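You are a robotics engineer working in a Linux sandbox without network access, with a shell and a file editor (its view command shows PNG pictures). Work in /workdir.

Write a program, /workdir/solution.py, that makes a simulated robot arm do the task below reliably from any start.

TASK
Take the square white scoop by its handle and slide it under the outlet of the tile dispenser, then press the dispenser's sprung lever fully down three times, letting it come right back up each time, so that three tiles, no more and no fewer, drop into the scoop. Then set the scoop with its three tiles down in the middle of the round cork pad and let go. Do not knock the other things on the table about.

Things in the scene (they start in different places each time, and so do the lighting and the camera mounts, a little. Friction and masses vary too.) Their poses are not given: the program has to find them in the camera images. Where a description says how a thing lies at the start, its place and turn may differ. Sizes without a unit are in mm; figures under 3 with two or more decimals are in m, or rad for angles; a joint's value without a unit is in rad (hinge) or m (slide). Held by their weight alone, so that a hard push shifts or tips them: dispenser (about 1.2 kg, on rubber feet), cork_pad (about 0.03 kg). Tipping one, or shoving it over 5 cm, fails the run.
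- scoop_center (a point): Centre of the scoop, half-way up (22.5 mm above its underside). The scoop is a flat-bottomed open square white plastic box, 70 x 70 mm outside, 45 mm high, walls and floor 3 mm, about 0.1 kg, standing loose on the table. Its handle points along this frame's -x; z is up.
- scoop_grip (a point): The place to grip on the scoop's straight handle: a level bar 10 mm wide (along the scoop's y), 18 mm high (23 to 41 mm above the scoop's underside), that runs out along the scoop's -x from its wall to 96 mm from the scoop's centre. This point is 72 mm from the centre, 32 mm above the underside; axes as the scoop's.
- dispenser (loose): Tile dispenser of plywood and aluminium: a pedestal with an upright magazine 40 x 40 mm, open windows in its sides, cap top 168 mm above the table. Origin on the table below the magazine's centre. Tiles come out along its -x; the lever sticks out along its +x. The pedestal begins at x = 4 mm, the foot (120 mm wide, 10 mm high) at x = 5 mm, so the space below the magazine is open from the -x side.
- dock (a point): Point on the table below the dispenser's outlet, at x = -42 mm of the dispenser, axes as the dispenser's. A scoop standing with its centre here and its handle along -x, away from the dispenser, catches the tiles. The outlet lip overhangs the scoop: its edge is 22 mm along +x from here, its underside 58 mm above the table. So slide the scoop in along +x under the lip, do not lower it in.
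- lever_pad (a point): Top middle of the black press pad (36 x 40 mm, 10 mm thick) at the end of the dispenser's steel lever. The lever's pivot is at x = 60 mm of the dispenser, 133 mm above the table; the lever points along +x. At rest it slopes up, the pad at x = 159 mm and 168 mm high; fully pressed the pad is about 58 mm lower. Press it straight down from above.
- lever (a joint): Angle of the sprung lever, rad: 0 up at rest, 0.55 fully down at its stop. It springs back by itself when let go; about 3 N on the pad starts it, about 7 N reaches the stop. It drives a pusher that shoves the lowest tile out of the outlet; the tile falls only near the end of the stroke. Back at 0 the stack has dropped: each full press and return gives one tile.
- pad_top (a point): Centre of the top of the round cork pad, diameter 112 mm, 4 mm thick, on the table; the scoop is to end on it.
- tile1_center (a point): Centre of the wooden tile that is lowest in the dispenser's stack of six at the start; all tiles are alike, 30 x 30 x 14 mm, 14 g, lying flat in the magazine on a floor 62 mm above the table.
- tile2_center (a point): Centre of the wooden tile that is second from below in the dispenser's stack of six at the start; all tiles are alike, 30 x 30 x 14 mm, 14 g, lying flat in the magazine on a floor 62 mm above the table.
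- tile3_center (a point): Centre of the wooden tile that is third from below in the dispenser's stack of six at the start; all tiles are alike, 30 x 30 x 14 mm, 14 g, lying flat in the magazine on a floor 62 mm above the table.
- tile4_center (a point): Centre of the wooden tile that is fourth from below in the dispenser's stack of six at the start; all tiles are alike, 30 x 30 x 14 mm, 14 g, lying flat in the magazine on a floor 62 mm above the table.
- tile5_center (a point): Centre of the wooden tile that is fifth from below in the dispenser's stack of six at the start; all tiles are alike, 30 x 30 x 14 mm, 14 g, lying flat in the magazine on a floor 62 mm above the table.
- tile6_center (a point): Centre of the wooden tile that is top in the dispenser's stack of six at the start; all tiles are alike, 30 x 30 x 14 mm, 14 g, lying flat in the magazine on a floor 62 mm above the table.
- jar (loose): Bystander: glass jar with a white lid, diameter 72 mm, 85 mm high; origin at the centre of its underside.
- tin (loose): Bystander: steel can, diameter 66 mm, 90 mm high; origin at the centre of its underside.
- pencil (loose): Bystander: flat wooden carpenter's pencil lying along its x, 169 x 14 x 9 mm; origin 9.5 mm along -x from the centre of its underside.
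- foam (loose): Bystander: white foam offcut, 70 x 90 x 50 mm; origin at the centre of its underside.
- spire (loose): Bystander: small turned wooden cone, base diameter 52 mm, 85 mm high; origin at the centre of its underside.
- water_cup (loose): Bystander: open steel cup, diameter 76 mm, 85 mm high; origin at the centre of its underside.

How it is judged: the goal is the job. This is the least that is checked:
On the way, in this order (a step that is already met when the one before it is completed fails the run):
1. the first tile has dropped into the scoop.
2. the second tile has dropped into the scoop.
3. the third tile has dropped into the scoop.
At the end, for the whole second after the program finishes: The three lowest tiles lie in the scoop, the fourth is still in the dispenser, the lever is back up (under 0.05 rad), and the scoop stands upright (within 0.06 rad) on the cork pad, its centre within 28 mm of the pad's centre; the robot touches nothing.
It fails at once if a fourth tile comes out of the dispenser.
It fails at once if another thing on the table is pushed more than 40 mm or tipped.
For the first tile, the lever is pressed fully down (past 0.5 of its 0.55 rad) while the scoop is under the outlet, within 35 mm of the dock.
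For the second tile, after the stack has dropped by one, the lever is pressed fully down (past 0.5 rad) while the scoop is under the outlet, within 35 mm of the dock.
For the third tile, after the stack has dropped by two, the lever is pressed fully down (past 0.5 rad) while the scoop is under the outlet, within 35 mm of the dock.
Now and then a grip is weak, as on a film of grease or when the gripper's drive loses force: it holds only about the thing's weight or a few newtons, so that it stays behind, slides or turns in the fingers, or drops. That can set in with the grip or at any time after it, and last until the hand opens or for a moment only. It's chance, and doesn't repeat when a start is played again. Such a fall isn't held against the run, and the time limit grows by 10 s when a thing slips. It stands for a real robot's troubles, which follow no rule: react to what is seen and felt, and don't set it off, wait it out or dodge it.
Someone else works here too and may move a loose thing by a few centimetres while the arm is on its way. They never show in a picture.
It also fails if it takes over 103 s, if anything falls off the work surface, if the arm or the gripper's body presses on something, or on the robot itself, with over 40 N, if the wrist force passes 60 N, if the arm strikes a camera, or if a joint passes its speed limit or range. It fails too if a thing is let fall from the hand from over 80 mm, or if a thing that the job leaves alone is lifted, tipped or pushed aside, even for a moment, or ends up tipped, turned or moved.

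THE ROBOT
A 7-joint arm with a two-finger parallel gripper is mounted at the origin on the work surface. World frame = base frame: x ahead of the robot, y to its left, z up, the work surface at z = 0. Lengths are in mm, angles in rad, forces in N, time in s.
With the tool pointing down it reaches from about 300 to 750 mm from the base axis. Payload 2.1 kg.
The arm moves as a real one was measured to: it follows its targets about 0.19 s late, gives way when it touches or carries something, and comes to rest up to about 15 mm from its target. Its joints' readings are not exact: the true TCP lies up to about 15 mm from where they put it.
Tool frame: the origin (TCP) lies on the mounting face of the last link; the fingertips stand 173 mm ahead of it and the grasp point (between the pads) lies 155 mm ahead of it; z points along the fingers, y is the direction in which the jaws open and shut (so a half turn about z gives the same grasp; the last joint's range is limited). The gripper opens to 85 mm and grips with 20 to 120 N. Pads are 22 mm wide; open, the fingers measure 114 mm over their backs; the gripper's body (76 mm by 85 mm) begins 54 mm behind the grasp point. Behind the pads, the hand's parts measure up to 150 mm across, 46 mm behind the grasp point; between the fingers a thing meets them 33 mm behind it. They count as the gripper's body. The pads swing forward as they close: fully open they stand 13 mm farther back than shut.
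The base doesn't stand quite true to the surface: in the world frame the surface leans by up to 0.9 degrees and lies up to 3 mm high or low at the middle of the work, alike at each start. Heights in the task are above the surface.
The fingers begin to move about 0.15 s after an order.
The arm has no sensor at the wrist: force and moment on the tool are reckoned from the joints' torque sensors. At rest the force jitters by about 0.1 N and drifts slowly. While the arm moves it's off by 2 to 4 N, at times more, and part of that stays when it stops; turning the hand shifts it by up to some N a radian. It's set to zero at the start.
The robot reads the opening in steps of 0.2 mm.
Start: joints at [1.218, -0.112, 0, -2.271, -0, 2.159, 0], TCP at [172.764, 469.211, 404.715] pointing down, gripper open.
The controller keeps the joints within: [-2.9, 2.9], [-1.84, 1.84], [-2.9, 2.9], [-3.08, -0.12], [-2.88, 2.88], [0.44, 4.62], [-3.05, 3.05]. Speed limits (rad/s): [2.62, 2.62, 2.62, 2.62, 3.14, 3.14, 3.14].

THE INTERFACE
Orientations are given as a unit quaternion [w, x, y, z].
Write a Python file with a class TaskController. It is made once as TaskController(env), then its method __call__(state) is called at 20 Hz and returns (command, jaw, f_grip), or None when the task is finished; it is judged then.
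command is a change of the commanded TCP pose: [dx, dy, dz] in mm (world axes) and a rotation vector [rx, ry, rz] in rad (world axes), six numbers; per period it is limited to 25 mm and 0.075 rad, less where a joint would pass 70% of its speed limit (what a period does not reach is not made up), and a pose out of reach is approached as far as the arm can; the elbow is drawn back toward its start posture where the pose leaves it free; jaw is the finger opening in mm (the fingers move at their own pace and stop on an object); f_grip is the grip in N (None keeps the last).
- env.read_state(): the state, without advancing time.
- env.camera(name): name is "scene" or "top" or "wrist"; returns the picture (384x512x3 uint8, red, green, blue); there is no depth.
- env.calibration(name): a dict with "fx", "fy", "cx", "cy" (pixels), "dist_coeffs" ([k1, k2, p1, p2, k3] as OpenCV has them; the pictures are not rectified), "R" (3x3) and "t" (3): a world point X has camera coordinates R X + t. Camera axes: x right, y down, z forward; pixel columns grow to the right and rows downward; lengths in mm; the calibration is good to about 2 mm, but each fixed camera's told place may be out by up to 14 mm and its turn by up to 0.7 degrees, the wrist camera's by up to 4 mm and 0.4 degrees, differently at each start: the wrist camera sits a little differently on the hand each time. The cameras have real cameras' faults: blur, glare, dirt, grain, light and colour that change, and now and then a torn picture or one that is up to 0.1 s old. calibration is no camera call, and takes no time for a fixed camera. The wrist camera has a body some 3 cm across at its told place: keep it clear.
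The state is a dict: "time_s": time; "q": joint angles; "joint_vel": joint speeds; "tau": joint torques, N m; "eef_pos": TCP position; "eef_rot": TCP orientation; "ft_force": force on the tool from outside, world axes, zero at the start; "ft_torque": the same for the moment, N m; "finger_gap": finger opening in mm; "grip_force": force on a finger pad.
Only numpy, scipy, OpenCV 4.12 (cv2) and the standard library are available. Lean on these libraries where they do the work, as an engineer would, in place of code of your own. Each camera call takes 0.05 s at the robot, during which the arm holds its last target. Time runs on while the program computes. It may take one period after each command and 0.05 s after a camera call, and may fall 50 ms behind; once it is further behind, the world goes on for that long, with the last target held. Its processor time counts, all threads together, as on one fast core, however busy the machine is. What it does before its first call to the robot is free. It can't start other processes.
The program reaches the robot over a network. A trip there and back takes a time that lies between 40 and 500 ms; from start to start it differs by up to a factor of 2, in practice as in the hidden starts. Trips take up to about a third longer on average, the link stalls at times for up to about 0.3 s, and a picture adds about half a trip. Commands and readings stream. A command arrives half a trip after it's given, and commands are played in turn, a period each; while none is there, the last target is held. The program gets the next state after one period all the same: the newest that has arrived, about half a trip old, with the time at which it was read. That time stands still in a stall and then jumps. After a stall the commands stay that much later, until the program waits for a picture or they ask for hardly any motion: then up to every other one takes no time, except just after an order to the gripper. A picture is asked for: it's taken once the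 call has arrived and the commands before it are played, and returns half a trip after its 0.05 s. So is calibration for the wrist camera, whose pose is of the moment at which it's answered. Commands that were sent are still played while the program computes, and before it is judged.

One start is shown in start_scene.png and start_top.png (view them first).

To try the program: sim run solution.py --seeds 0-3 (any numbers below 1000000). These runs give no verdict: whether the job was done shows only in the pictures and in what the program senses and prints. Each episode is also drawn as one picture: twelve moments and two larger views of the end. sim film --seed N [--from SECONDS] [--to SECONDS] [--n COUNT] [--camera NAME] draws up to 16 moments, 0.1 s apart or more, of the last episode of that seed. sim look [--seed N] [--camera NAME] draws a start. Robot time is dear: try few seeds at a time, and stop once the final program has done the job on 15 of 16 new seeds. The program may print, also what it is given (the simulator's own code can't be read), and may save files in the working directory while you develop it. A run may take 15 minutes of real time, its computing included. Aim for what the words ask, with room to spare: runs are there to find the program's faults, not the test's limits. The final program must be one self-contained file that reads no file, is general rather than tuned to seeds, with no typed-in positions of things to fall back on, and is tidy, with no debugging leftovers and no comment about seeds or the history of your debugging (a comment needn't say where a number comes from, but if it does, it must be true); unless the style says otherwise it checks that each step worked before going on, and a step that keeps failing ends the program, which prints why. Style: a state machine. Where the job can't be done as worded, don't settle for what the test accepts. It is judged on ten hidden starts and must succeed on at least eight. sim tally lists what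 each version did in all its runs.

View /workdir/start_scene.png

View /workdir/start_top.png

```bash
cd /workdir; ls -la; sim --help; sim run --help; sim look --help; sim film --help; nproc; python3 -c "import sys,scipy,numpy,cv2;print(sys.version,scipy.__version__,numpy.__version__)"
```

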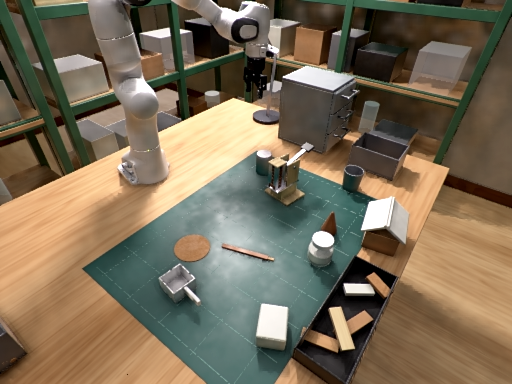

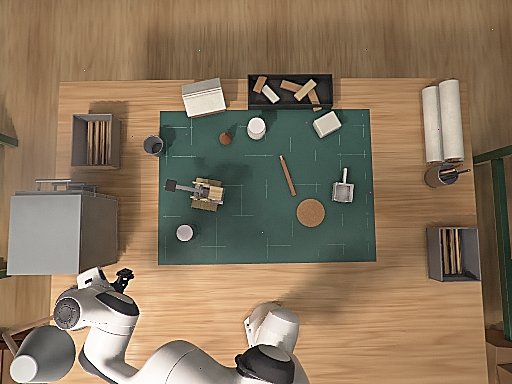

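```text
total 572
drwxr-xr-x  3 agent agent   4096 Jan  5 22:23 .
drwxr-xr-x 23 root  root    4096 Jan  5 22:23 ..
drwxr-xr-x  2 agent agent   4096 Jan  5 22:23 pics
-rw-r--r--  1 agent agent 287618 Jan  1  1970 start_scene.png
-rw-r--r--  1 agent agent 282531 Jan  1  1970 start_top.png
usage: sim [-h] {run,look,film,tally} ...

positional arguments:
  {run,look,film,tally}

options:
  -h, --help            show this help message and exit
usage: sim run [-h] [--seeds SEEDS] [--film] program

positional arguments:
  program

options:
  -h, --help     show this help message and exit
  --seeds SEEDS
  --film
usage: sim look [-h] [--seed SEED] [--camera CAMERA]

options:
  -h, --help       show this help message and exit
  --seed SEED
  --camera CAMERA
usage: sim film [-h] [--seed SEED] [--from START] [--to STOP] [--n N]
                [--camera CAMERA]

options:
  -h, --help       show this help message and exit
  --seed SEED
  --from START
  --to STOP
  --n N
  --camera CAMERA
4
3.13.15 (main, Aug  5 2026, 12:25:43) [GCC 15.3.0] 1.16.1 2.3.5
```

```bash
cd /workdir; for s in 1 2 3; do sim look --seed $s; done; sim look --seed 1 --camera wrist; ls -la pics .; sim tally
```

```text
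picture: /workdir/pics/look_1.png
picture: /workdir/pics/look_2.png
picture: /workdir/pics/look_3.png
picture: /workdir/pics/look_4.png
.:
total 572
drwxr-xr-x  3 agent agent   4096 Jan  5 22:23 .
drwxr-xr-x 23 root  root    4096 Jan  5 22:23 ..
drwxr-xr-x  2 agent agent   4096 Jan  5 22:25 pics
-rw-r--r--  1 agent agent 287618 Jan  1  1970 start_scene.png
-rw-r--r--  1 agent agent 282531 Jan  1  1970 start_top.png

pics:
total 1036
drwxr-xr-x 2 agent agent   4096 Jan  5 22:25 .
drwxr-xr-x 3 agent agent   4096 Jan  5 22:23 ..
-rw-r--r-- 1 agent agent 283941 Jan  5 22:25 look_1.png
-rw-r--r-- 1 agent agent 288055 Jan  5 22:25 look_2.png
-rw-r--r-- 1 agent agent 290614 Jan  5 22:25 look_3.png
-rw-r--r-- 1 agent agent 182723 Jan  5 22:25 look_4.png
no runs yet
```

```bash
cd /workdir; for s in 1 2 3 4 5 6; do sim look --seed $s --camera top; done; python3 -c "
import cv2,numpy as np
I=[cv2.imread(f'pics/look_{i}.png') for i in range(1,11)]
print([i.shape for i in I])
cv2.imwrite('a.png',np.vstack([np.hstack(I[0:2]),np.hstack(I[2:4])]))
cv2.imwrite('b.png',np.vstack([np.hstack(I[4:7]),np.hstack(I[7:10])]))
"
```

View /workdir/a.png

View /workdir/b.png

```text
picture: /workdir/pics/look_5.png
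picture: /workdir/pics/look_6.png
picture: /workdir/pics/look_7.png
picture: /workdir/pics/look_8.png
picture: /workdir/pics/look_9.png
picture: /workdir/pics/look_10.png
[(384, 512, 3), (384, 512, 3), (384, 512, 3), (384, 512, 3), (384, 512, 3), (384, 512, 3), (384, 512, 3), (384, 512, 3), (384, 512, 3), (384, 512, 3)]
```

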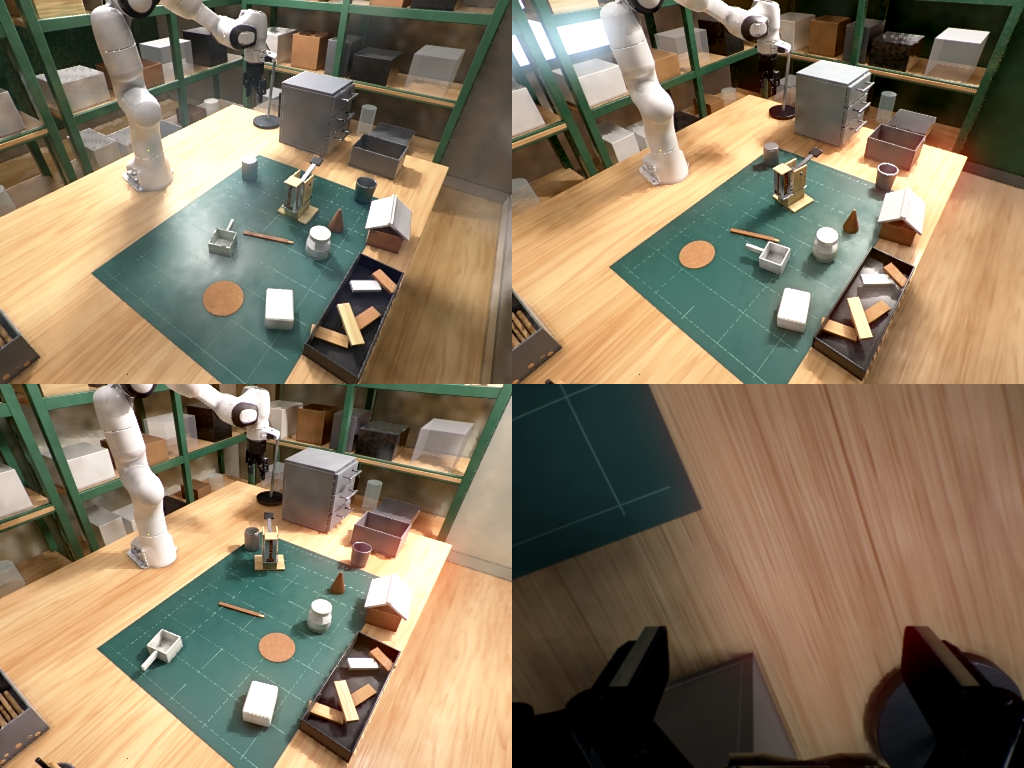

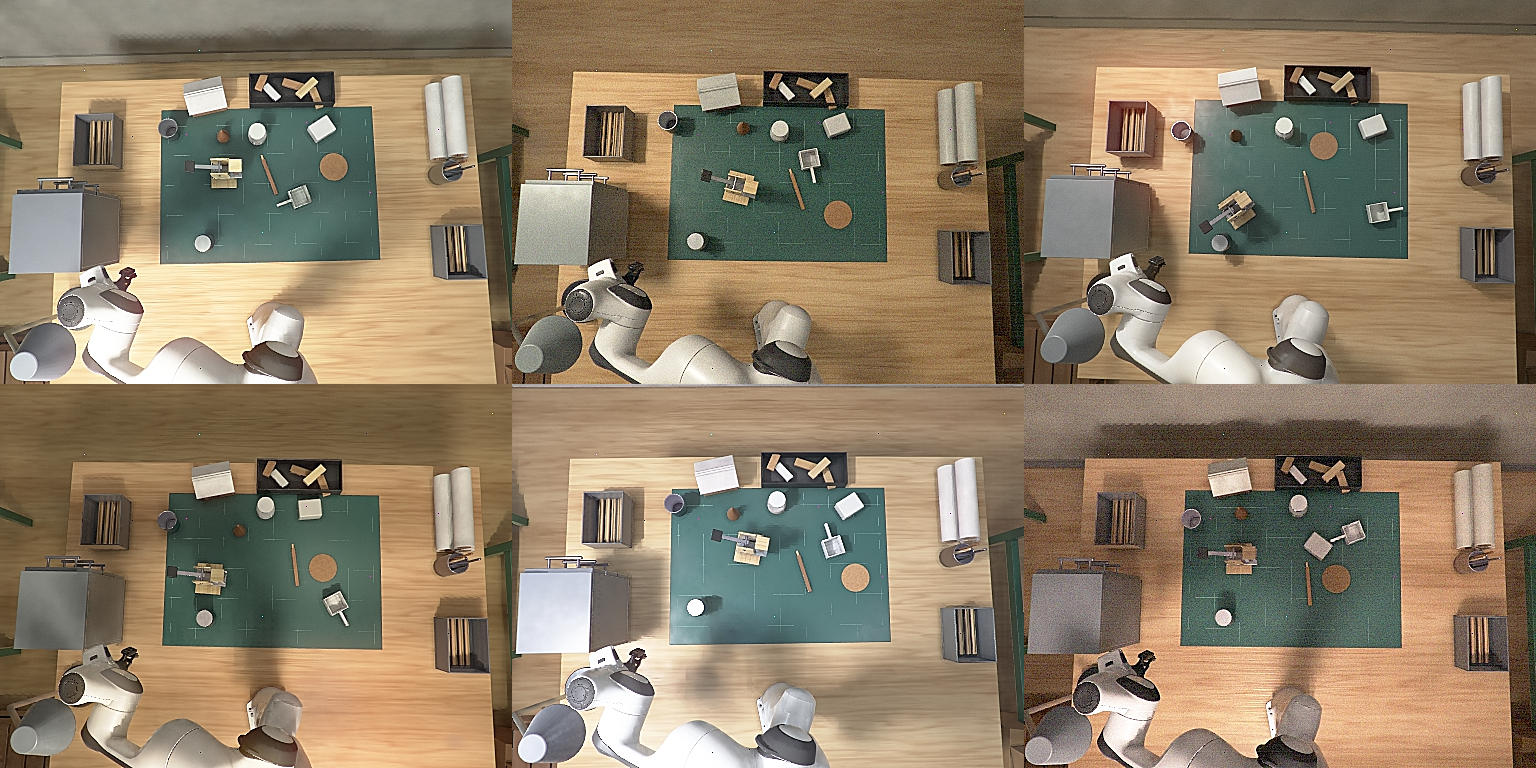

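```bash
cd /workdir; mkdir -p d; cat > probe.py <<'E'
import numpy as np, cv2, pickle, time
from scipy.spatial.transform import Rotation as Ro
def R_of(s): q=s['eef_rot']; return Ro.from_quat([q[1],q[2],q[3],q[0]])
def down(y): return Ro.from_euler('z',y)*Ro.from_euler('x',np.pi)
class TaskController:
    def __init__(s,env):
        s.env=env; s.st=env.read_state(); s.p=np.array(s.st['eef_pos'],float); s.R=R_of(s.st); s.jaw=85; s.g=s.run(); s.pics=[]; s.log=[]
    def __call__(s,st):
        s.st=st; s.log.append((st,s.p.copy()))
        try: c=next(s.g)
        except StopIteration:
            pickle.dump((s.pics,s.log),open('d/probe%d.pkl'%int(time.time()%1e5),'wb')); return None
        return c,s.jaw,40
    def move(s,p,R,T):
        p0,R0=s.p.copy(),s.R; rv=(R*R0.inv()).as_rotvec(); n=int(T*20)
        for i in range(1,n+1):
            u=i/n; u=u*u*(3-2*u); pn=p0+(np.array(p)-p0)*u; Rn=Ro.from_rotvec(rv*u)*R0
            c=np.r_[pn-s.p,(Rn*s.R.inv()).as_rotvec()]; s.p,s.R=pn,Rn; yield c
        for i in range(20): yield np.zeros(6)
        print(s.st['time_s'],s.p,np.round(s.st['eef_pos']-s.p,1),np.round((R_of(s.st)*s.R.inv()).as_rotvec(),3),np.round(s.st['q'],2),np.round(s.st['ft_force'],1))
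    def snap(s,n):
        im=s.env.camera(n); c=s.env.calibration(n); st=s.env.read_state(); s.pics.append((n,im,c,st))
        R=np.array(c['R']);t=np.array(c['t']); C=-R.T@t
        if n=='wrist':
            M=R_of(st).as_matrix(); print(st['time_s'],M.T@(C-st['eef_pos']),np.round(M.T@R.T,4).tolist())
        else: print(st['time_s'],n,c,C)
    def run(s):
        print(s.st,s.R.as_matrix())
        s.snap('top');s.snap('scene');s.snap('wrist'); print(s.env.calibration('wrist'))
        for p,y,T in [((420,170,450),0.4,2),((450,0,450),0,1.5),((430,-80,350),0,1.5),((450,-30,280),-1.2,2),((520,-180,330),0,2),((560,50,420),1.57,3),((560,180,420),1.57,1.5)]:
            yield from s.move(p,down(y),T); s.snap('wrist')
        s.jaw=0
        yield from s.move((500,220,420),down(0),2.5); s.snap('wrist'); s.snap('top');s.snap('scene')
E
time sim run probe.py --seeds 1; ls d pics
```

```text
seed 1: ran (30.72 s)
  peaks (forces smoothed over 0.04 s; joint_speed as a share of its limit): {'wrist_N': 0.9, 'joint_speed': 0.35}
  printed:
    {'time_s': 0.0, 'q': array([ 1.21800046e+00, -1.12064201e-01, -2.02639884e-04, -2.27026266e+00,
            4.31651371e-07,  2.15916979e+00, -9.49304772e-07]), 'joint_vel': array([-6.41407697e-04, -7.04647845e-07,  5.48758933e-04,  3.93936895e-04,
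            2.76798507e-04,  7.75664906e-04,  7.76431901e-04]), 'tau': array([  0.29479287, -26.25791161,   0.26835007,  22.77397213,
             0.69079253,   2.35388287,   0.02875005]), 'eef_pos': array([172.89366896, 469.26823093, 405.18796726]), 'eef_rot': array([-2.87223083e-04,  8.20277639e-01,  5.71965348e-01,  3.91794532e-04]), 'ft_force': array([0., 0., 0.]), 'ft_torque': array([ 0.0027347 , -0.00625688,  0.00185116]), 'grip_force': 0.0, 'finger_gap': 85.37599999999999} [[ 3.45710974e-01  9.38340995e-01  3.14197286e-04]
     [ 9.38340545e-01 -3.45711116e-01  9.19391137e-04]
     [ 9.71323889e-04 -2.30195531e-05 -9.99999528e-01]]
    0.1917 top {'fx': 345.69066666666663, 'fy': 345.25333333333333, 'cx': 259.22266666666667, 'cy': 191.72933333333333, 'dist_coeffs': array([-0.0562 ,  0.06441,  0.0006 ,  0.00081, -0.02084]), 'R': array([[-0.01981167, -0.99979677,  0.00373002],
           [-0.9941377 ,  0.01930264, -0.10638444],
           [ 0.10629082, -0.0058158 , -0.99431808]]), 't': array([  65.70573167,  481.18424084, 1312.98592396])} [ 340.10678623   64.04032245 1356.47107024]
    0.4583 scene {'fx': 312.088, 'fy': 311.704, 'cx': 254.596, 'cy': 193.084, 'dist_coeffs': array([-5.351e-02,  6.217e-02,  3.000e-05,  8.800e-04, -2.040e-02]), 'R': array([[ 0.80995896,  0.5864105 ,  0.00944566],
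           [ 0.36582594, -0.49256486, -0.78965261],
           [-0.45840798,  0.64304167, -0.61348149]]), 't': array([-415.57874364,  -58.96764965, 1289.94268967])} [ 949.49363762 -614.83255635  748.71742218]
    0.8667 [-73.09749336  11.03238683  32.01454611] [[0.001, 0.9567, 0.2911], [-1.0, 0.001, 0.0002], [-0.0001, -0.2911, 0.9567]]
    {'fx': 389.84000000000003, 'fy': 389.84000000000003, 'cx': 249.34, 'cy': 167.74, 'dist_coeffs': array([ 0.16, -0.22,  0.  ,  0.  ,  0.  ]), 'R': array([[-9.37989548e-01,  3.46663498e-01,  1.61817116e-04],
           [ 3.31600208e-01,  8.97095545e-01,  2.91994668e-01],
           [ 1.01078728e-01,  2.73941605e-01, -9.56419933e-01]]), 't': array([  10.53965468, -517.38489709,  232.14882056])}
    4.0333 [420. 170. 450.] [-3.3 -2.2 -3.5] [ 0.009 -0.01   0.012] [ 0.63 -0.32 -0.23 -2.37 -0.08  2.07  0.03] [-5.1  1.9 -0.5]
    4.5083 [-73.0970869   11.0286368   32.01056646] [[0.001, 0.9567, 0.2911], [-1.0, 0.001, 0.0001], [-0.0002, -0.2911, 0.9567]]
    7.0083 [450.   0. 450.] [-1.5 -0.5 -3.8] [-0.006 -0.005  0.015] [ 0.21 -0.32 -0.2  -2.37 -0.08  2.06  0.04] [-7.   2.4 -0.1]
    7.4667 [-73.09544022  11.03085967  32.01470815] [[0.001, 0.9567, 0.2911], [-1.0, 0.001, 0.0001], [-0.0002, -0.2911, 0.9567]]
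    9.9667 [430. -80. 350.] [1.3 0.9 1.8] [-0.018  0.016 -0.006] [-0.02 -0.22 -0.16 -2.53 -0.07  2.3  -0.12] [-6.8  1.3  1. ]
    10.425 [-73.09777775  11.03102494  32.01640494] [[0.001, 0.9567, 0.2911], [-1.0, 0.001, 0.0002], [-0.0001, -0.2911, 0.9567]]
    13.425 [450. -30. 280.] [-0.9 -1.9  0.7] [-0.013  0.017  0.022] [-0.1  -0.03  0.03 -2.55 -0.02  2.5   1.12] [-9.9  7.9  2.8]
    13.8917 [-73.0978906   11.02992012  32.0125805 ] [[0.001, 0.9567, 0.2911], [-1.0, 0.001, 0.0002], [-0.0001, -0.2911, 0.9567]]
    16.8833 [ 520. -180.  330.] [-3.8  3.1 -1.5] [-0.025 -0.005 -0.007] [-0.27  0.12 -0.06 -2.2  -0.02  2.34 -0.31] [-8.5  0.4  0.9]
    17.3583 [-73.0968775   11.03115112  32.01594391] [[0.001, 0.9567, 0.2911], [-1.0, 0.001, 0.0002], [-0.0001, -0.2911, 0.9567]]
    21.35 [560.  50. 420.] [-1.5 -0.4 -5.3] [-0.01  -0.01  -0.013] [-0.03  0.05  0.12 -2.05 -0.02  2.11 -1.46] [ 2.4 -0.3  0.4]
    21.8083 [-73.09730762  11.0323712   32.01444775] [[0.001, 0.9567, 0.2911], [-1.0, 0.001, 0.0002], [-0.0001, -0.2911, 0.9567]]
    24.2917 [560. 180. 420.] [-3.5 -3.3 -2.9] [-0.001 -0.013  0.014] [ 0.2   0.12  0.11 -1.96 -0.02  2.09 -1.26] [ 2.7  3.1 -0.3]
    24.7417 [-73.09596248  11.03173231  32.01313054] [[0.001, 0.9567, 0.2911], [-1.0, 0.001, 0.0002], [-0.0001, -0.2911, 0.9567]]
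    28.2333 [500. 220. 420.] [ 8.   0.5 -3.9] [-0.02   0.005  0.019] [ 0.37  0.04  0.05 -2.06 -0.02  2.09  0.4 ] [-5.7  1.  -0.4]
    28.8167 [-73.09836522  11.0298066   32.01526037] [[0.001, 0.9567, 0.2911], [-1.0, 0.001, 0.0002], [-0.0001, -0.2911, 0.9567]]
    29.075 top {'fx': 345.69066666666663, 'fy': 345.25333333333333, 'cx': 259.22266666666667, 'cy': 191.72933333333333, 'dist_coeffs': array([-0.0562 ,  0.06441,  0.0006 ,  0.00081, -0.02084]), 'R': array([[-0.01981167, -0.99979677,  0.00373002],
           [-0.9941377 ,  0.01930264, -0.10638444],
           [ 0.10629082, -0.0058158 , -0.99431808]]), 't': array([  65.70573167,  481.18424084, 1312.98592396])} [ 340.10678623   64.04032245 1356.47107024]
    29.3333 scene {'fx': 312.088, 'fy': 311.704, 'cx': 254.596, 'cy': 193.084, 'dist_coeffs': array([-5.351e-02,  6.217e-02,  3.000e-05,  8.800e-04, -2.040e-02]), 'R': array([[ 0.80995896,  0.5864105 ,  0.00944566],
           [ 0.36582594, -0.49256486, -0.78965261],
           [-0.45840798,  0.64304167, -0.61348149]]), 't': array([-415.57874364,  -58.96764965, 1289.94268967])} [ 949.49363762 -614.83255635  748.71742218]
seed 1 drawn, picture: /workdir/pics/film_1_1.png
1 run
d:
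probe88159.pkl

pics:
film_1_1.png
look_1.png
look_10.png
look_2.png
look_3.png
look_4.png
look_5.png
look_6.png
look_7.png
look_8.png
look_9.png

real	0m27.093s
user	0m0.025s
sys	0m0.010s
```

```bash
cd /workdir; python3 -c "
import cv2,numpy as np,pickle,glob
P,L=pickle.load(open(glob.glob('d/probe*')[0],'rb'))
W=[p[1][...,::-1] for p in P if p[0]=='wrist'][1:]+[P[-1][1][...,::-1]]
cv2.imwrite('a.png',np.vstack([np.hstack(W[i:i+3]) for i in (0,3,6)]))
for st,p in L[55:150:2]: print(round(st['time_s'],2),np.round(p,1),np.round(st['eef_pos']-p,1),np.round(st['ft_force'],1),np.round(st['ft_torque'],2))
print(L[-1])
"; python3 -c "import matplotlib"
```

View /workdir/a.png

```text
3.78 [420. 170. 450.] [-3.4 -1.9 -3.7] [-4.5  1.7 -0.7] [0.04 0.17 0.18]
3.89 [420. 170. 450.] [-3.4 -1.9 -3.6] [-4.7  1.8 -0.4] [0.05 0.15 0.2 ]
3.99 [420. 170. 450.] [-3.3 -2.1 -3.5] [-4.9  1.7 -0.4] [0.04 0.15 0.19]
4.54 [420.1 169.4 450. ] [-3.4 -1.7 -3.4] [-5.5  2.  -1.3] [0.05 0.25 0.22]
4.64 [420.8 165.2 450. ] [-4.1  2.5 -3.4] [-5.5  1.9 -1.2] [0.06 0.25 0.22]
4.77 [422.2 157.4 450. ] [-5.5 10.3 -3.4] [-5.6  2.2 -1.2] [0.07 0.25 0.22]
4.86 [424.1 146.6 450. ] [-7.3 20.8 -3.4] [-5.3  2.  -0.9] [0.08 0.22 0.19]
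4.96 [426.5 133.3 450. ] [-8.8 31.9 -3.3] [-5.5  1.4 -1.1] [0.07 0.24 0.13]
5.07 [429.1 118.2 450. ] [-9.2 40.9 -3.3] [-5.2  1.5 -0.4] [0.09 0.18 0.13]
5.15 [432.  101.9 450. ] [-9.6 50.  -3.5] [-4.3  2.3  1.4] [0.11 0.01 0.2 ]
5.26 [435.  85. 450.] [-8.7 55.2 -3.6] [-4.6  2.9  0.6] [0.12 0.07 0.22]
5.37 [438.   68.1 450. ] [-7.4 57.7 -3.9] [-5.1  1.7  1.4] [0.09 0.02 0.12]
5.47 [440.9  51.8 450. ] [-6.2 58.5 -4.2] [-5.5  0.2  1. ] [ 0.04  0.05 -0.01]
5.53 [443.5  36.7 450. ] [-6.2 62.4 -4.4] [-4.4  1.6  0.3] [0.07 0.08 0.11]
5.66 [445.9  23.4 450. ] [-4.1 54.  -4.8] [-6.7  1.2  0.1] [0.04 0.15 0.05]
5.77 [447.8  12.6 450. ] [-3.1 46.4 -5.1] [-5.7 -0.2  1. ] [-0.02  0.04 -0.07]
5.86 [449.2   4.8 450. ] [-2.7 39.6 -5.3] [-6.3 -0.5  0. ] [-0.02  0.14 -0.11]
5.96 [449.9   0.6 450. ] [-2.2 29.4 -5.5] [-7.7  1.3 -0. ] [0.02 0.19 0.01]
6.06 [450.   0. 450.] [-1.6 17.8 -5.6] [-5.8  0.8  0.2] [ 0.    0.12 -0.01]
6.15 [450.   0. 450.] [-1.3  9.1 -5.7] [-7.2  1.3 -0.5] [ 0.03  0.21 -0.01]
6.26 [450.   0. 450.] [-1.2  2.1 -5.5] [-8.2  1.7 -0.2] [ 0.03  0.21 -0.01]
6.35 [450.   0. 450.] [-1.1 -0.9 -5.4] [-9.   1.5 -0.8] [ 0.04  0.28 -0.04]
6.47 [450.   0. 450.] [-1.1 -1.7 -5.2] [-8.7  2.  -0.7] [ 0.07  0.27 -0.03]
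6.57 [450.   0. 450.] [-1.2 -1.1 -4.9] [-8.2  2.3 -0.7] [ 0.09  0.26 -0.01]
6.66 [450.   0. 450.] [-1.3 -0.6 -4.6] [-8.   2.3 -0.4] [ 0.09  0.23 -0.  ]
6.75 [450.   0. 450.] [-1.3 -0.3 -4.4] [-8.1  2.1 -0.4] [ 0.08  0.24 -0.02]
6.85 [450.   0. 450.] [-1.4 -0.3 -4.1] [-7.9  2.6 -0.4] [0.1  0.23 0.02]
6.95 [450.   0. 450.] [-1.5 -0.5 -3.9] [-7.4  2.6 -0.2] [0.11 0.19 0.03]
7.5 [ 4.499e+02 -3.000e-01  4.497e+02] [-1.6 -0.4 -2.8] [-7.7  1.9  0.1] [ 0.08  0.19 -0.03]
7.61 [449.4  -2.2 447.2] [-1.1  1.6 -0.3] [-7.7  1.9  0. ] [ 0.08  0.18 -0.02]
7.7 [448.5  -5.9 442.6] [-0.2  5.3  4.3] [-7.6  1.8  0. ] [ 0.09  0.18 -0.04]
7.81 [447.2 -11.  436.2] [ 1.1 10.2 10.7] [-7.5  1.9  0.2] [ 0.09  0.16 -0.03]
7.91 [445.7 -17.3 428.4] [ 2.7 15.5 18.4] [-7.6  1.7  0.3] [ 0.09  0.18 -0.06]
8.02 [443.9 -24.4 419.5] [ 4.6 19.9 25.7] [-6.   1.   1.3] [ 0.04  0.06 -0.08]
8.1 [442.  -32.  409.9] [ 6.2 24.5 32.5] [-6.4  1.3  2.2] [ 0.03  0.   -0.07]
8.22 [440. -40. 400.] [ 7.2 26.8 35.7] [-5.8  2.3  1.2] [0.09 0.05 0.02]
8.32 [438.  -48.  390.1] [ 8.  28.7 37.6] [-6.3  0.6  1.5] [ 0.03  0.02 -0.12]
8.41 [436.1 -55.6 380.5] [ 8.5 30.  38.5] [-6.7  1.8  1.1] [ 0.08  0.08 -0.04]
8.51 [434.3 -62.7 371.6] [ 8.5 29.7 37.3] [-6.9  1.4  1.3] [ 0.05  0.05 -0.07]
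8.62 [432.8 -69.  363.8] [ 7.9 27.4 34. ] [-7.3  2.   0.6] [ 0.08  0.1  -0.03]
8.72 [431.5 -74.1 357.4] [ 7.1 24.6 30.5] [-7.3  1.3  0.7] [ 0.05  0.1  -0.07]
8.82 [430.6 -77.8 352.8] [ 6.  20.7 25.8] [-6.9  1.6  1.1] [ 0.04  0.06 -0.03]
8.9 [430.1 -79.7 350.3] [ 5.  17.  21.2] [-7.4  1.1  1.6] [ 0.    0.02 -0.09]
9.01 [430. -80. 350.] [ 3.4 11.  13.5] [-6.4  1.5 -0.3] [ 0.07  0.14 -0.03]
9.12 [430. -80. 350.] [2.1 6.2 7.2] [-6.6 -0.2  0.3] [ 0.01  0.09 -0.16]
9.21 [430. -80. 350.] [1.5 3.3 3.6] [-6.2  0.2  1.4] [-0.01  0.   -0.12]
9.31 [430. -80. 350.] [1.2 1.5 1.6] [-6.5  1.5  0.6] [ 0.04  0.07 -0.03]
9.42 [430. -80. 350.] [1.2 0.6 1.3] [-6.6  1.4  0.8] [ 0.05  0.08 -0.05]
({'time_s': 28.2333, 'q': array([ 0.36559482,  0.03562628,  0.04596019, -2.06198972, -0.02027955,
        2.08524147,  0.40274969]), 'joint_vel': array([ 0.01287676,  0.00015293, -0.01195047,  0.00031564,  0.00044634,
        0.00028569,  0.00202186]), 'tau': array([ -0.32920248, -34.05574996,  -1.42326056,  23.95547882,
         1.53063232,   3.27407161,   0.37868584]), 'eef_pos': array([508.01176194, 220.46873374, 416.05184744]), 'eef_rot': array([ 0.00976676,  0.99990465,  0.00943637, -0.00250095]), 'ft_force': array([-5.68374504,  0.99001779, -0.38224665]), 'ft_torque': array([ 0.09778073,  0.14859232, -0.05288735]), 'grip_force': 0.0, 'finger_gap': 0.0}, array([500., 220., 420.]))
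Traceback (most recent call last):
  File "<string>", line 1, in <module>
    import matplotlib
ModuleNotFoundError: No module named 'matplotlib'
```

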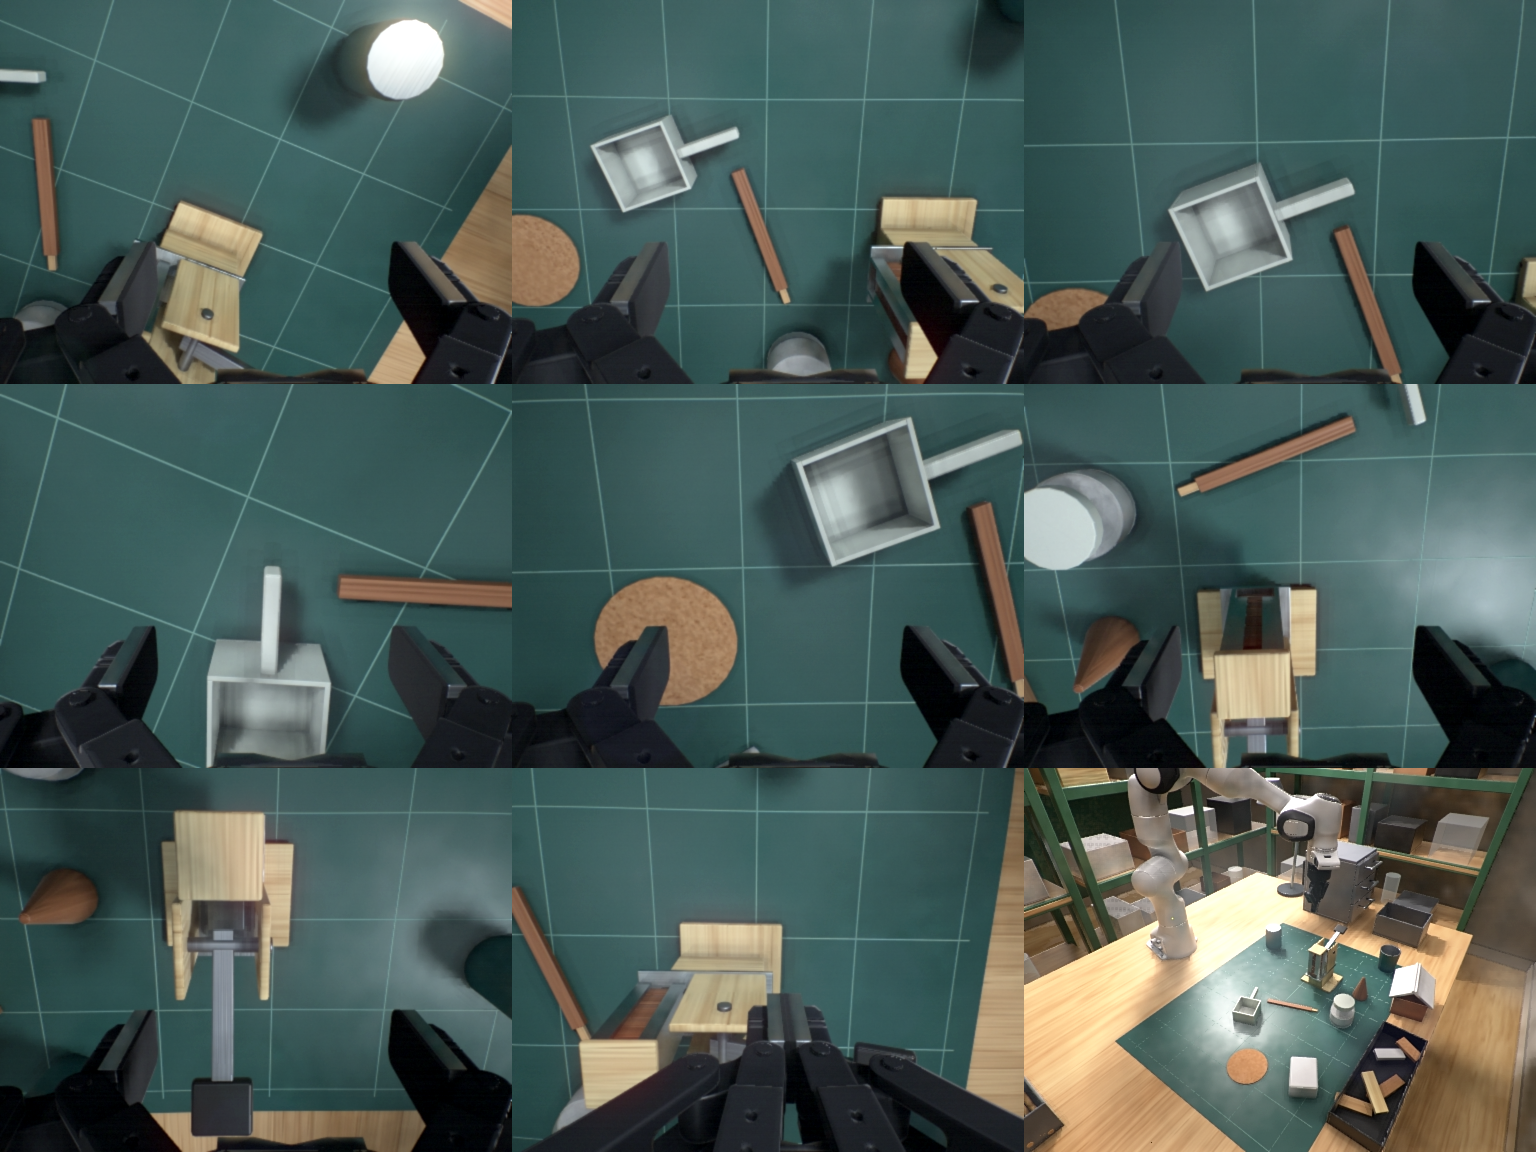

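```bash
cd /workdir; mkdir -p looks; time (for s in $(seq 1 40); do f=$(sim look --seed $s --camera top | cut -d' ' -f2); cp $f looks/top_$s.png; done); python3 -c "
import cv2,numpy as np,pickle,glob
P,L=pickle.load(open(glob.glob('d/probe*')[0],'rb'))
W=[p[1][...,::-1] for p in P if p[0]=='wrist'][1:]
z=lambda i:cv2.resize(i,None,fx=2,fy=2,interpolation=cv2.INTER_CUBIC)
cv2.imwrite('a.png',np.vstack([np.hstack([z(W[0]),z(W[5])]),np.hstack([z(W[6]),z(W[7])])]))
I=[cv2.imread(f'looks/top_{s}.png')[85:280,135:400] for s in range(5,41)]
cv2.imwrite('b.png',np.vstack([np.hstack(I[i:i+6]) for i in range(0,36,6)]))
"
```

View /workdir/a.png

View /workdir/b.png

```text

real	1m12.626s
user	0m1.015s
sys	0m0.305s
```

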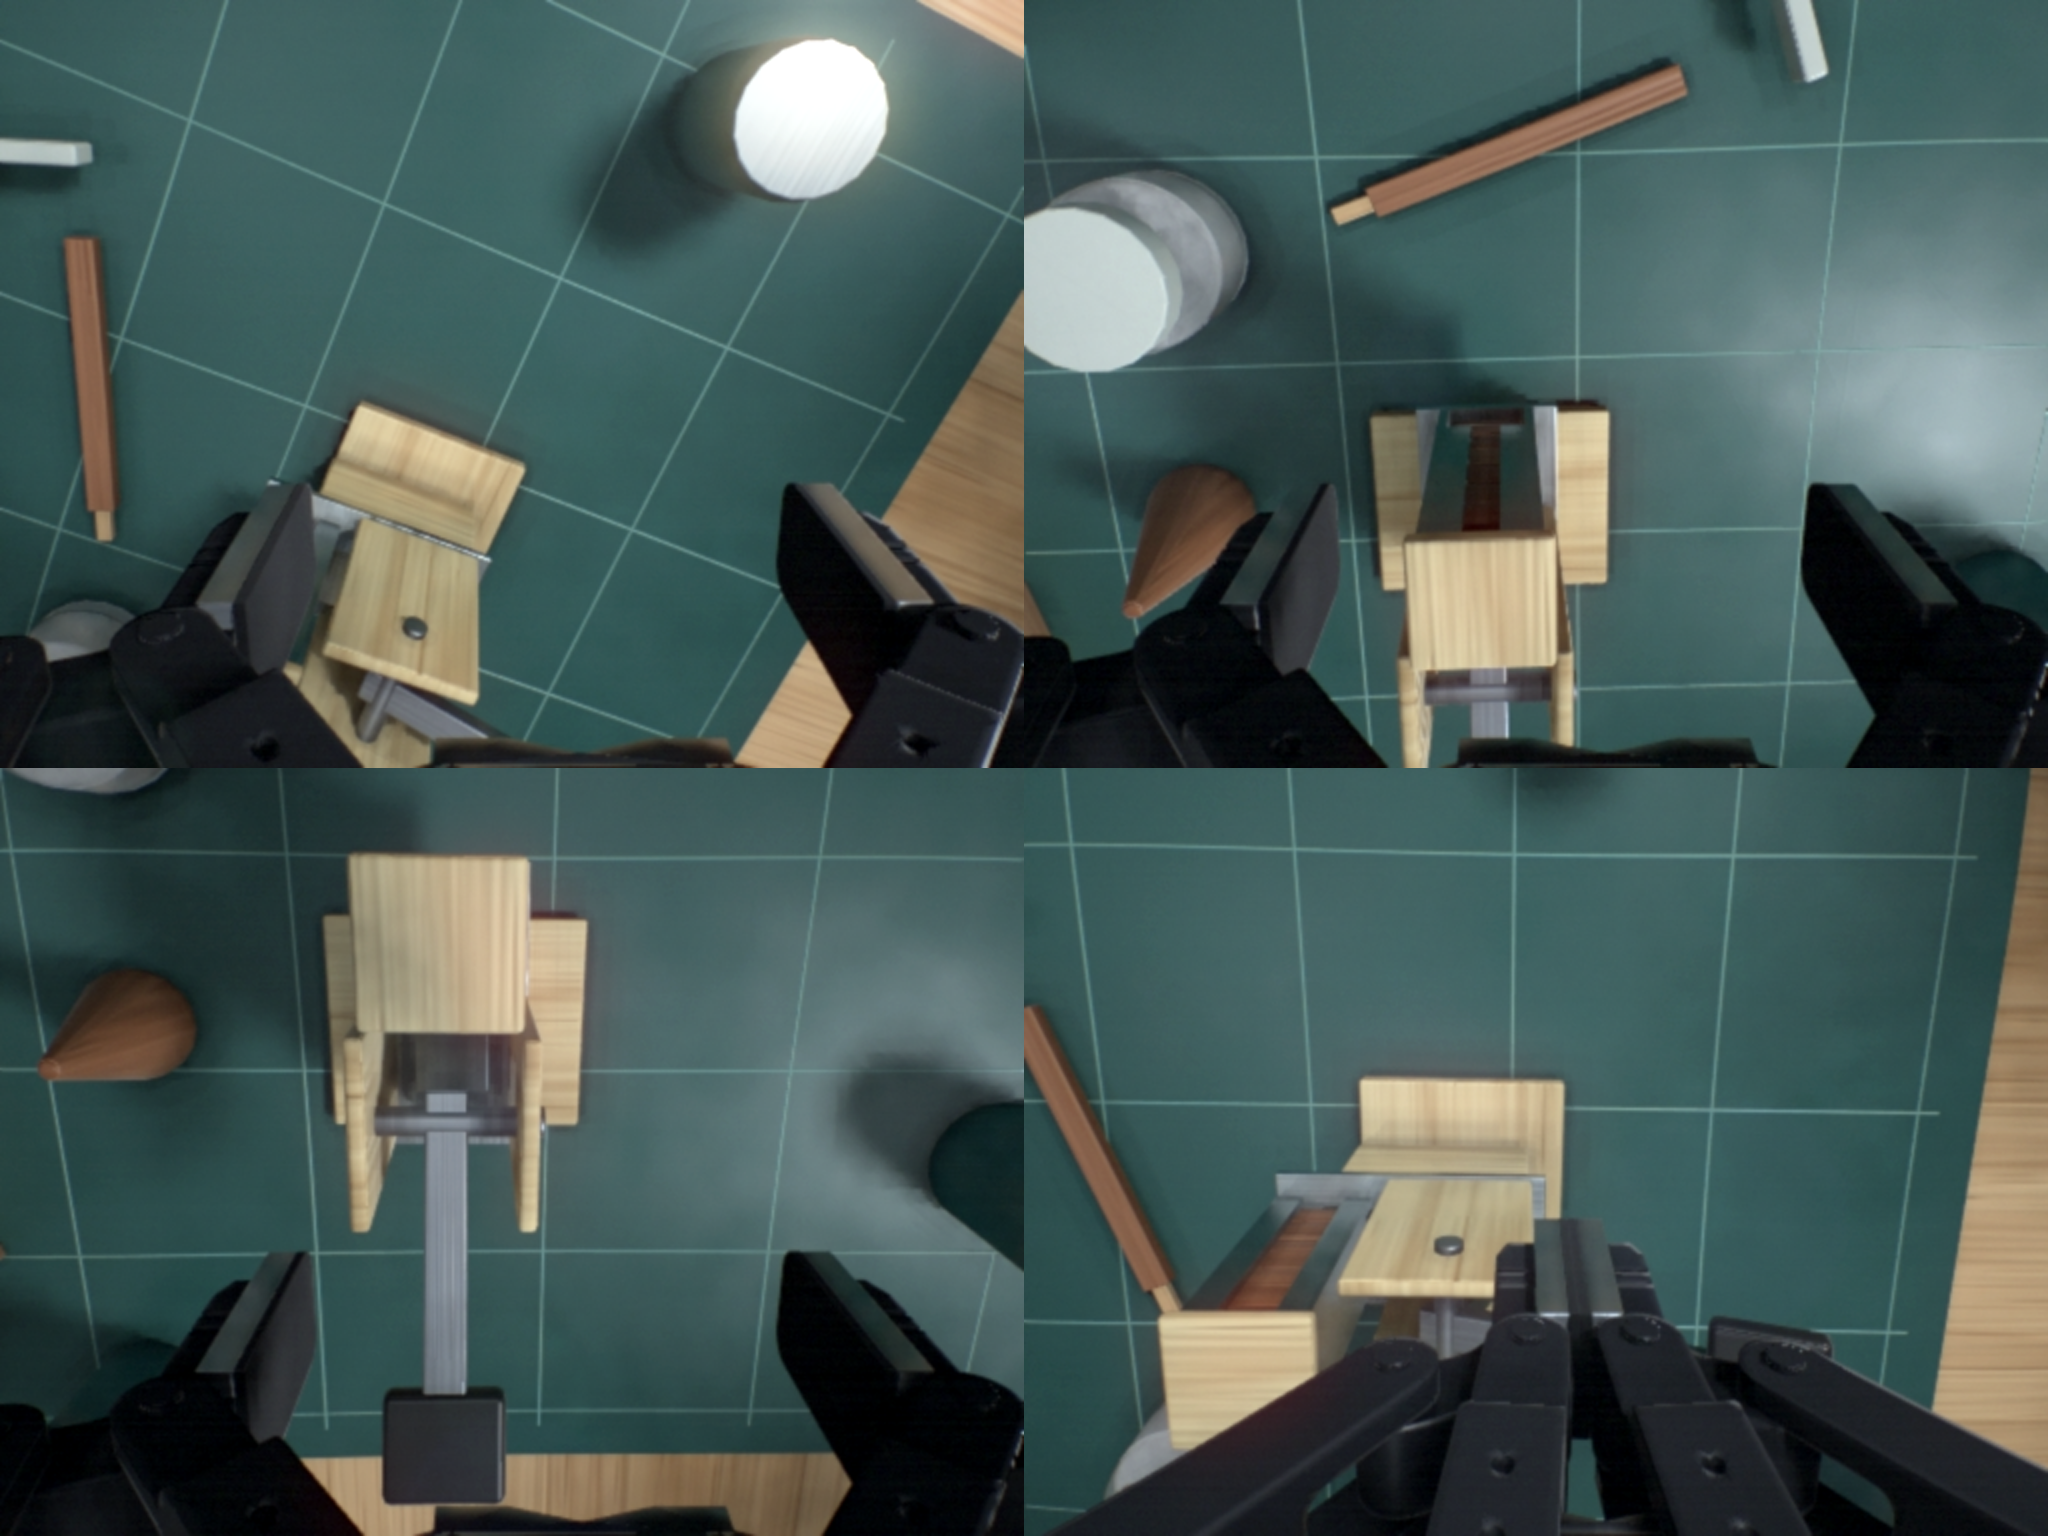

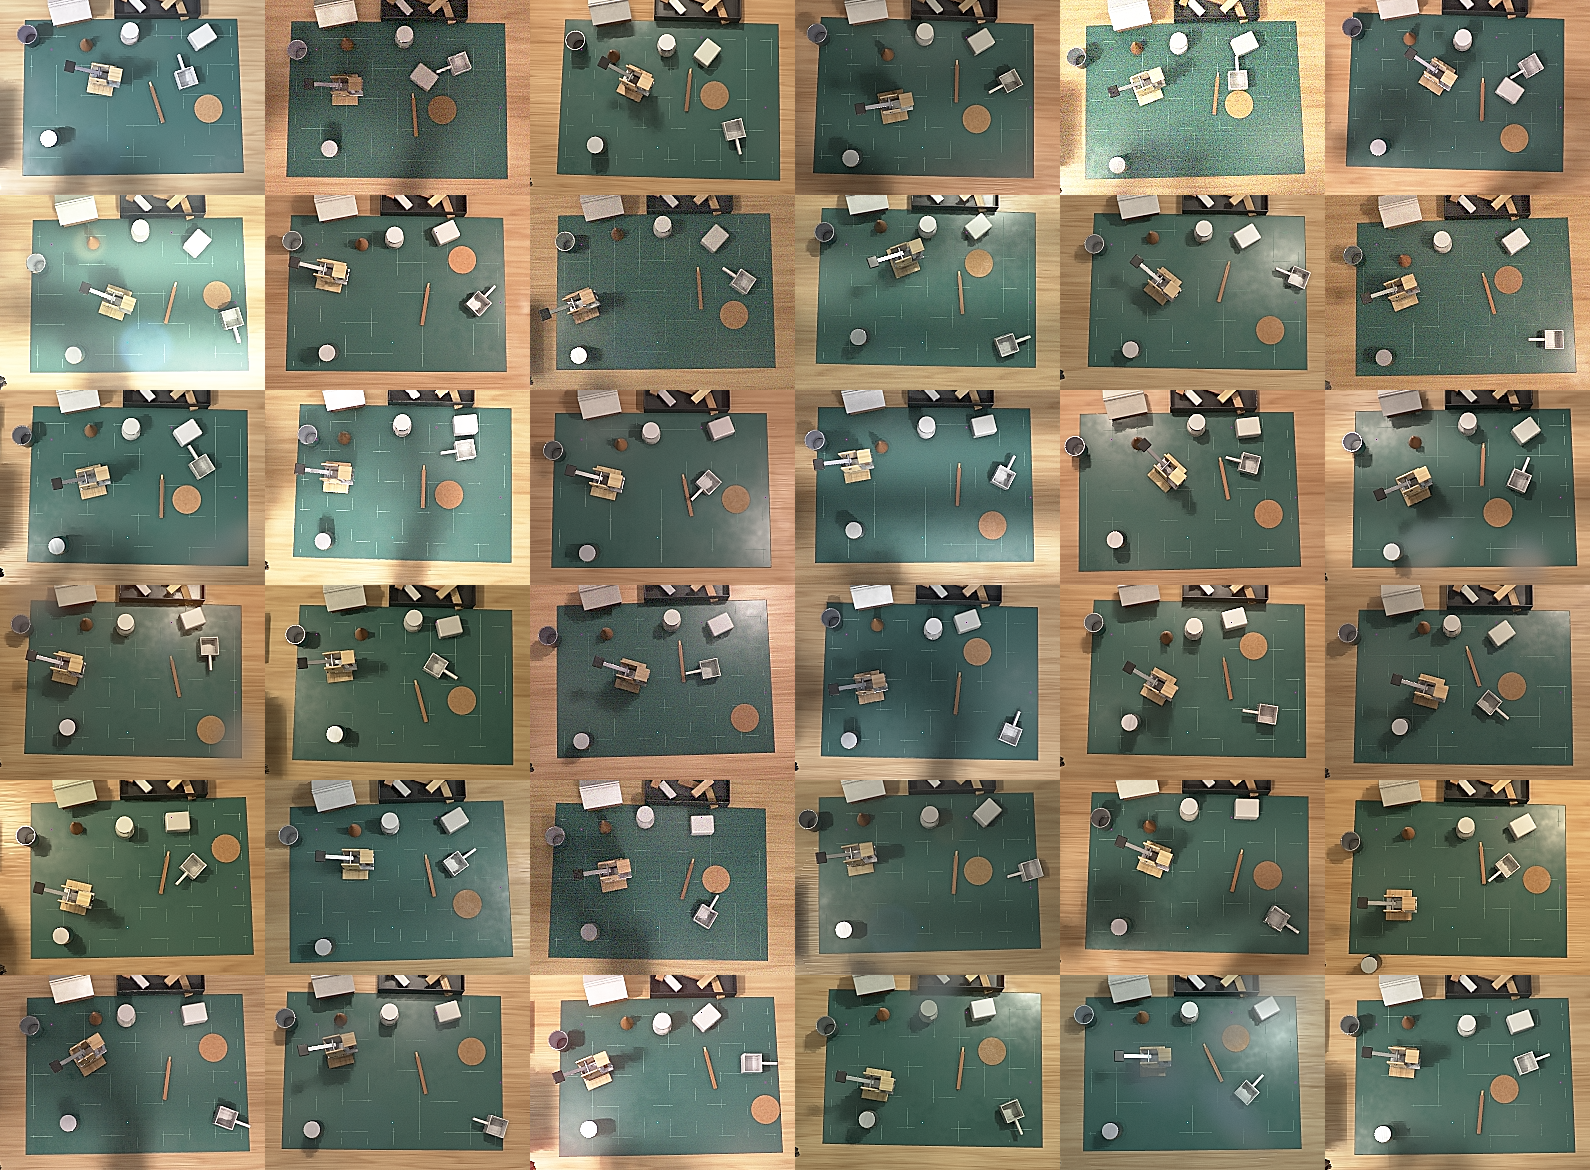

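```bash
cd /workdir; cat > ba.py <<'E'
import cv2,numpy as np,pickle,glob
from scipy.optimize import least_squares
from scipy.spatial.transform import Rotation as Ro
P,L=pickle.load(open(glob.glob('d/probe*')[0],'rb'))
W=[p for p in P if p[0]=='wrist'][1:]
names=dict(fx=90,c=22,cx=22,x0=28,x1=85,yo=30,yi=24,zt=145,pa=142,pza=163,pb=176,pzb=173,pw=20,lw=6,ly=32,lx=85,py=30)
obs={6:((0,768),[('5,-60,10',324,916),('5,60,10',587,920),('fx,60,10',578,1124),('fx,-60,10',336,1123),('-cx,-c,168',349,854),('-cx,c,168',529,857),('cx,c,168',524,1032),('cx,-c,168',357,1031),('x0,-yo,zt',345,1039),('x0,yo,zt',542,1041),('x1,-yo,zt',352,1231),('x1,-yi,zt',369,1231),('x1,yi,zt',520,1231),('x1,yo,zt',537,1231),('pa,-pw,pza',383,1392),('pa,pw,pza',506,1392),('pb,pw,pzb',506,1503),('pb,-pw,pzb',384,1504)]),
5:((1024,0),[('5,-60,10',1370,414),('5,60,10',1609,410),('fx,60,10',1607,582),('fx,-60,10',1382,589),('-cx,-c,168',1405,541),('-cx,c,168',1556,537),('cx,c,168',1556,665),('cx,-c,168',1410,669),('-20,-ly,62',1416,409),('-20,ly,62',1557,405),('x0,-yo,zt',1396,659),('x0,yo,zt',1574,653)]),
7:((1024,768),[('5,60,10',1360,1080),('fx,60,10',1564,1082),('-cx,c,168',1160,1322),('cx,c,168',1316,1320),('-cx,-c,168',1173,1447),('x0,yo,zt',1339,1279),('x0,yi,zt',1340,1294),('-20,ly,62',1276,1176),('lx,ly,62',1545,1179),('60,yo+2,133',1448,1245)]),
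0:((0,0),[('5,60,10',360,404),('fx,60,10',526,467),('x0,yo,zt',324,645),('x1,yo,zt',479,693),('x1,yi,zt',475,705),('-20,ly,62',268,482),('lx,ly,62',491,560),('60,yo+2,133',415,627)])}
K=list(names)
def f(v):
    d=dict(zip(K,v)); r=[]
    for j,(i,(o,pts)) in enumerate(obs.items()):
        p=v[len(K)+6*j:][:6]; c=W[i][2]
        X=Ro.from_euler('zyx',p[3:]).apply(np.array([eval(e,{},d) for e,_,_ in pts],float))+p[:3]
        uv=cv2.projectPoints(X,cv2.Rodrigues(c['R'])[0],c['t'],np.array([[c['fx'],0,c['cx']],[0,c['fy'],c['cy']],[0,0,1]]),c['dist_coeffs'])[0][:,0]
        r+=list((uv-((np.array([q[1:] for q in pts])-o)/2-.25)).ravel())+list(p[4:]*50)
    r+=[(d['pa']+d['pb'])/2-159, (d['pza']+d['pzb'])/2-168,np.hypot(d['pa']-d['pb'],d['pza']-d['pzb'])-36]
    return np.array(r)
s=least_squares(f,np.r_[list(names.values()),[560,150,0,1.57,0,0]*4])
print({k:round(x,1) for k,x in zip(K,s.x)},np.std(s.fun)); print(np.round(s.x[len(K):].reshape(-1,6),3))
E
python3 ba.py
```

```text
{'fx': np.float64(104.4), 'c': np.float64(22.5), 'cx': np.float64(22.7), 'x0': np.float64(28.0), 'x1': np.float64(89.5), 'yo': np.float64(29.0), 'yi': np.float64(23.9), 'zt': np.float64(155.4), 'pa': np.float64(141.7), 'pza': np.float64(164.0), 'pb': np.float64(176.8), 'pzb': np.float64(172.4), 'pw': np.float64(19.6), 'lw': np.float64(-8507.3), 'ly': np.float64(29.5), 'lx': np.float64(95.1), 'py': np.float64(-14663.4)} 0.5572762700759145
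[[ 5.92971e+02  1.21684e+02  6.87500e+00  1.57000e+00 -3.60000e-02
  -1.60000e-02]
 [ 5.91438e+02  1.17459e+02  8.17200e+00  1.56800e+00 -3.50000e-02
  -2.40000e-02]
 [ 5.94862e+02  1.17155e+02  7.64000e+00  1.57300e+00 -2.90000e-02
  -1.50000e-02]
 [ 5.96575e+02  1.17998e+02  1.18800e+01  1.59000e+00 -2.40000e-02
  -1.20000e-02]]
```

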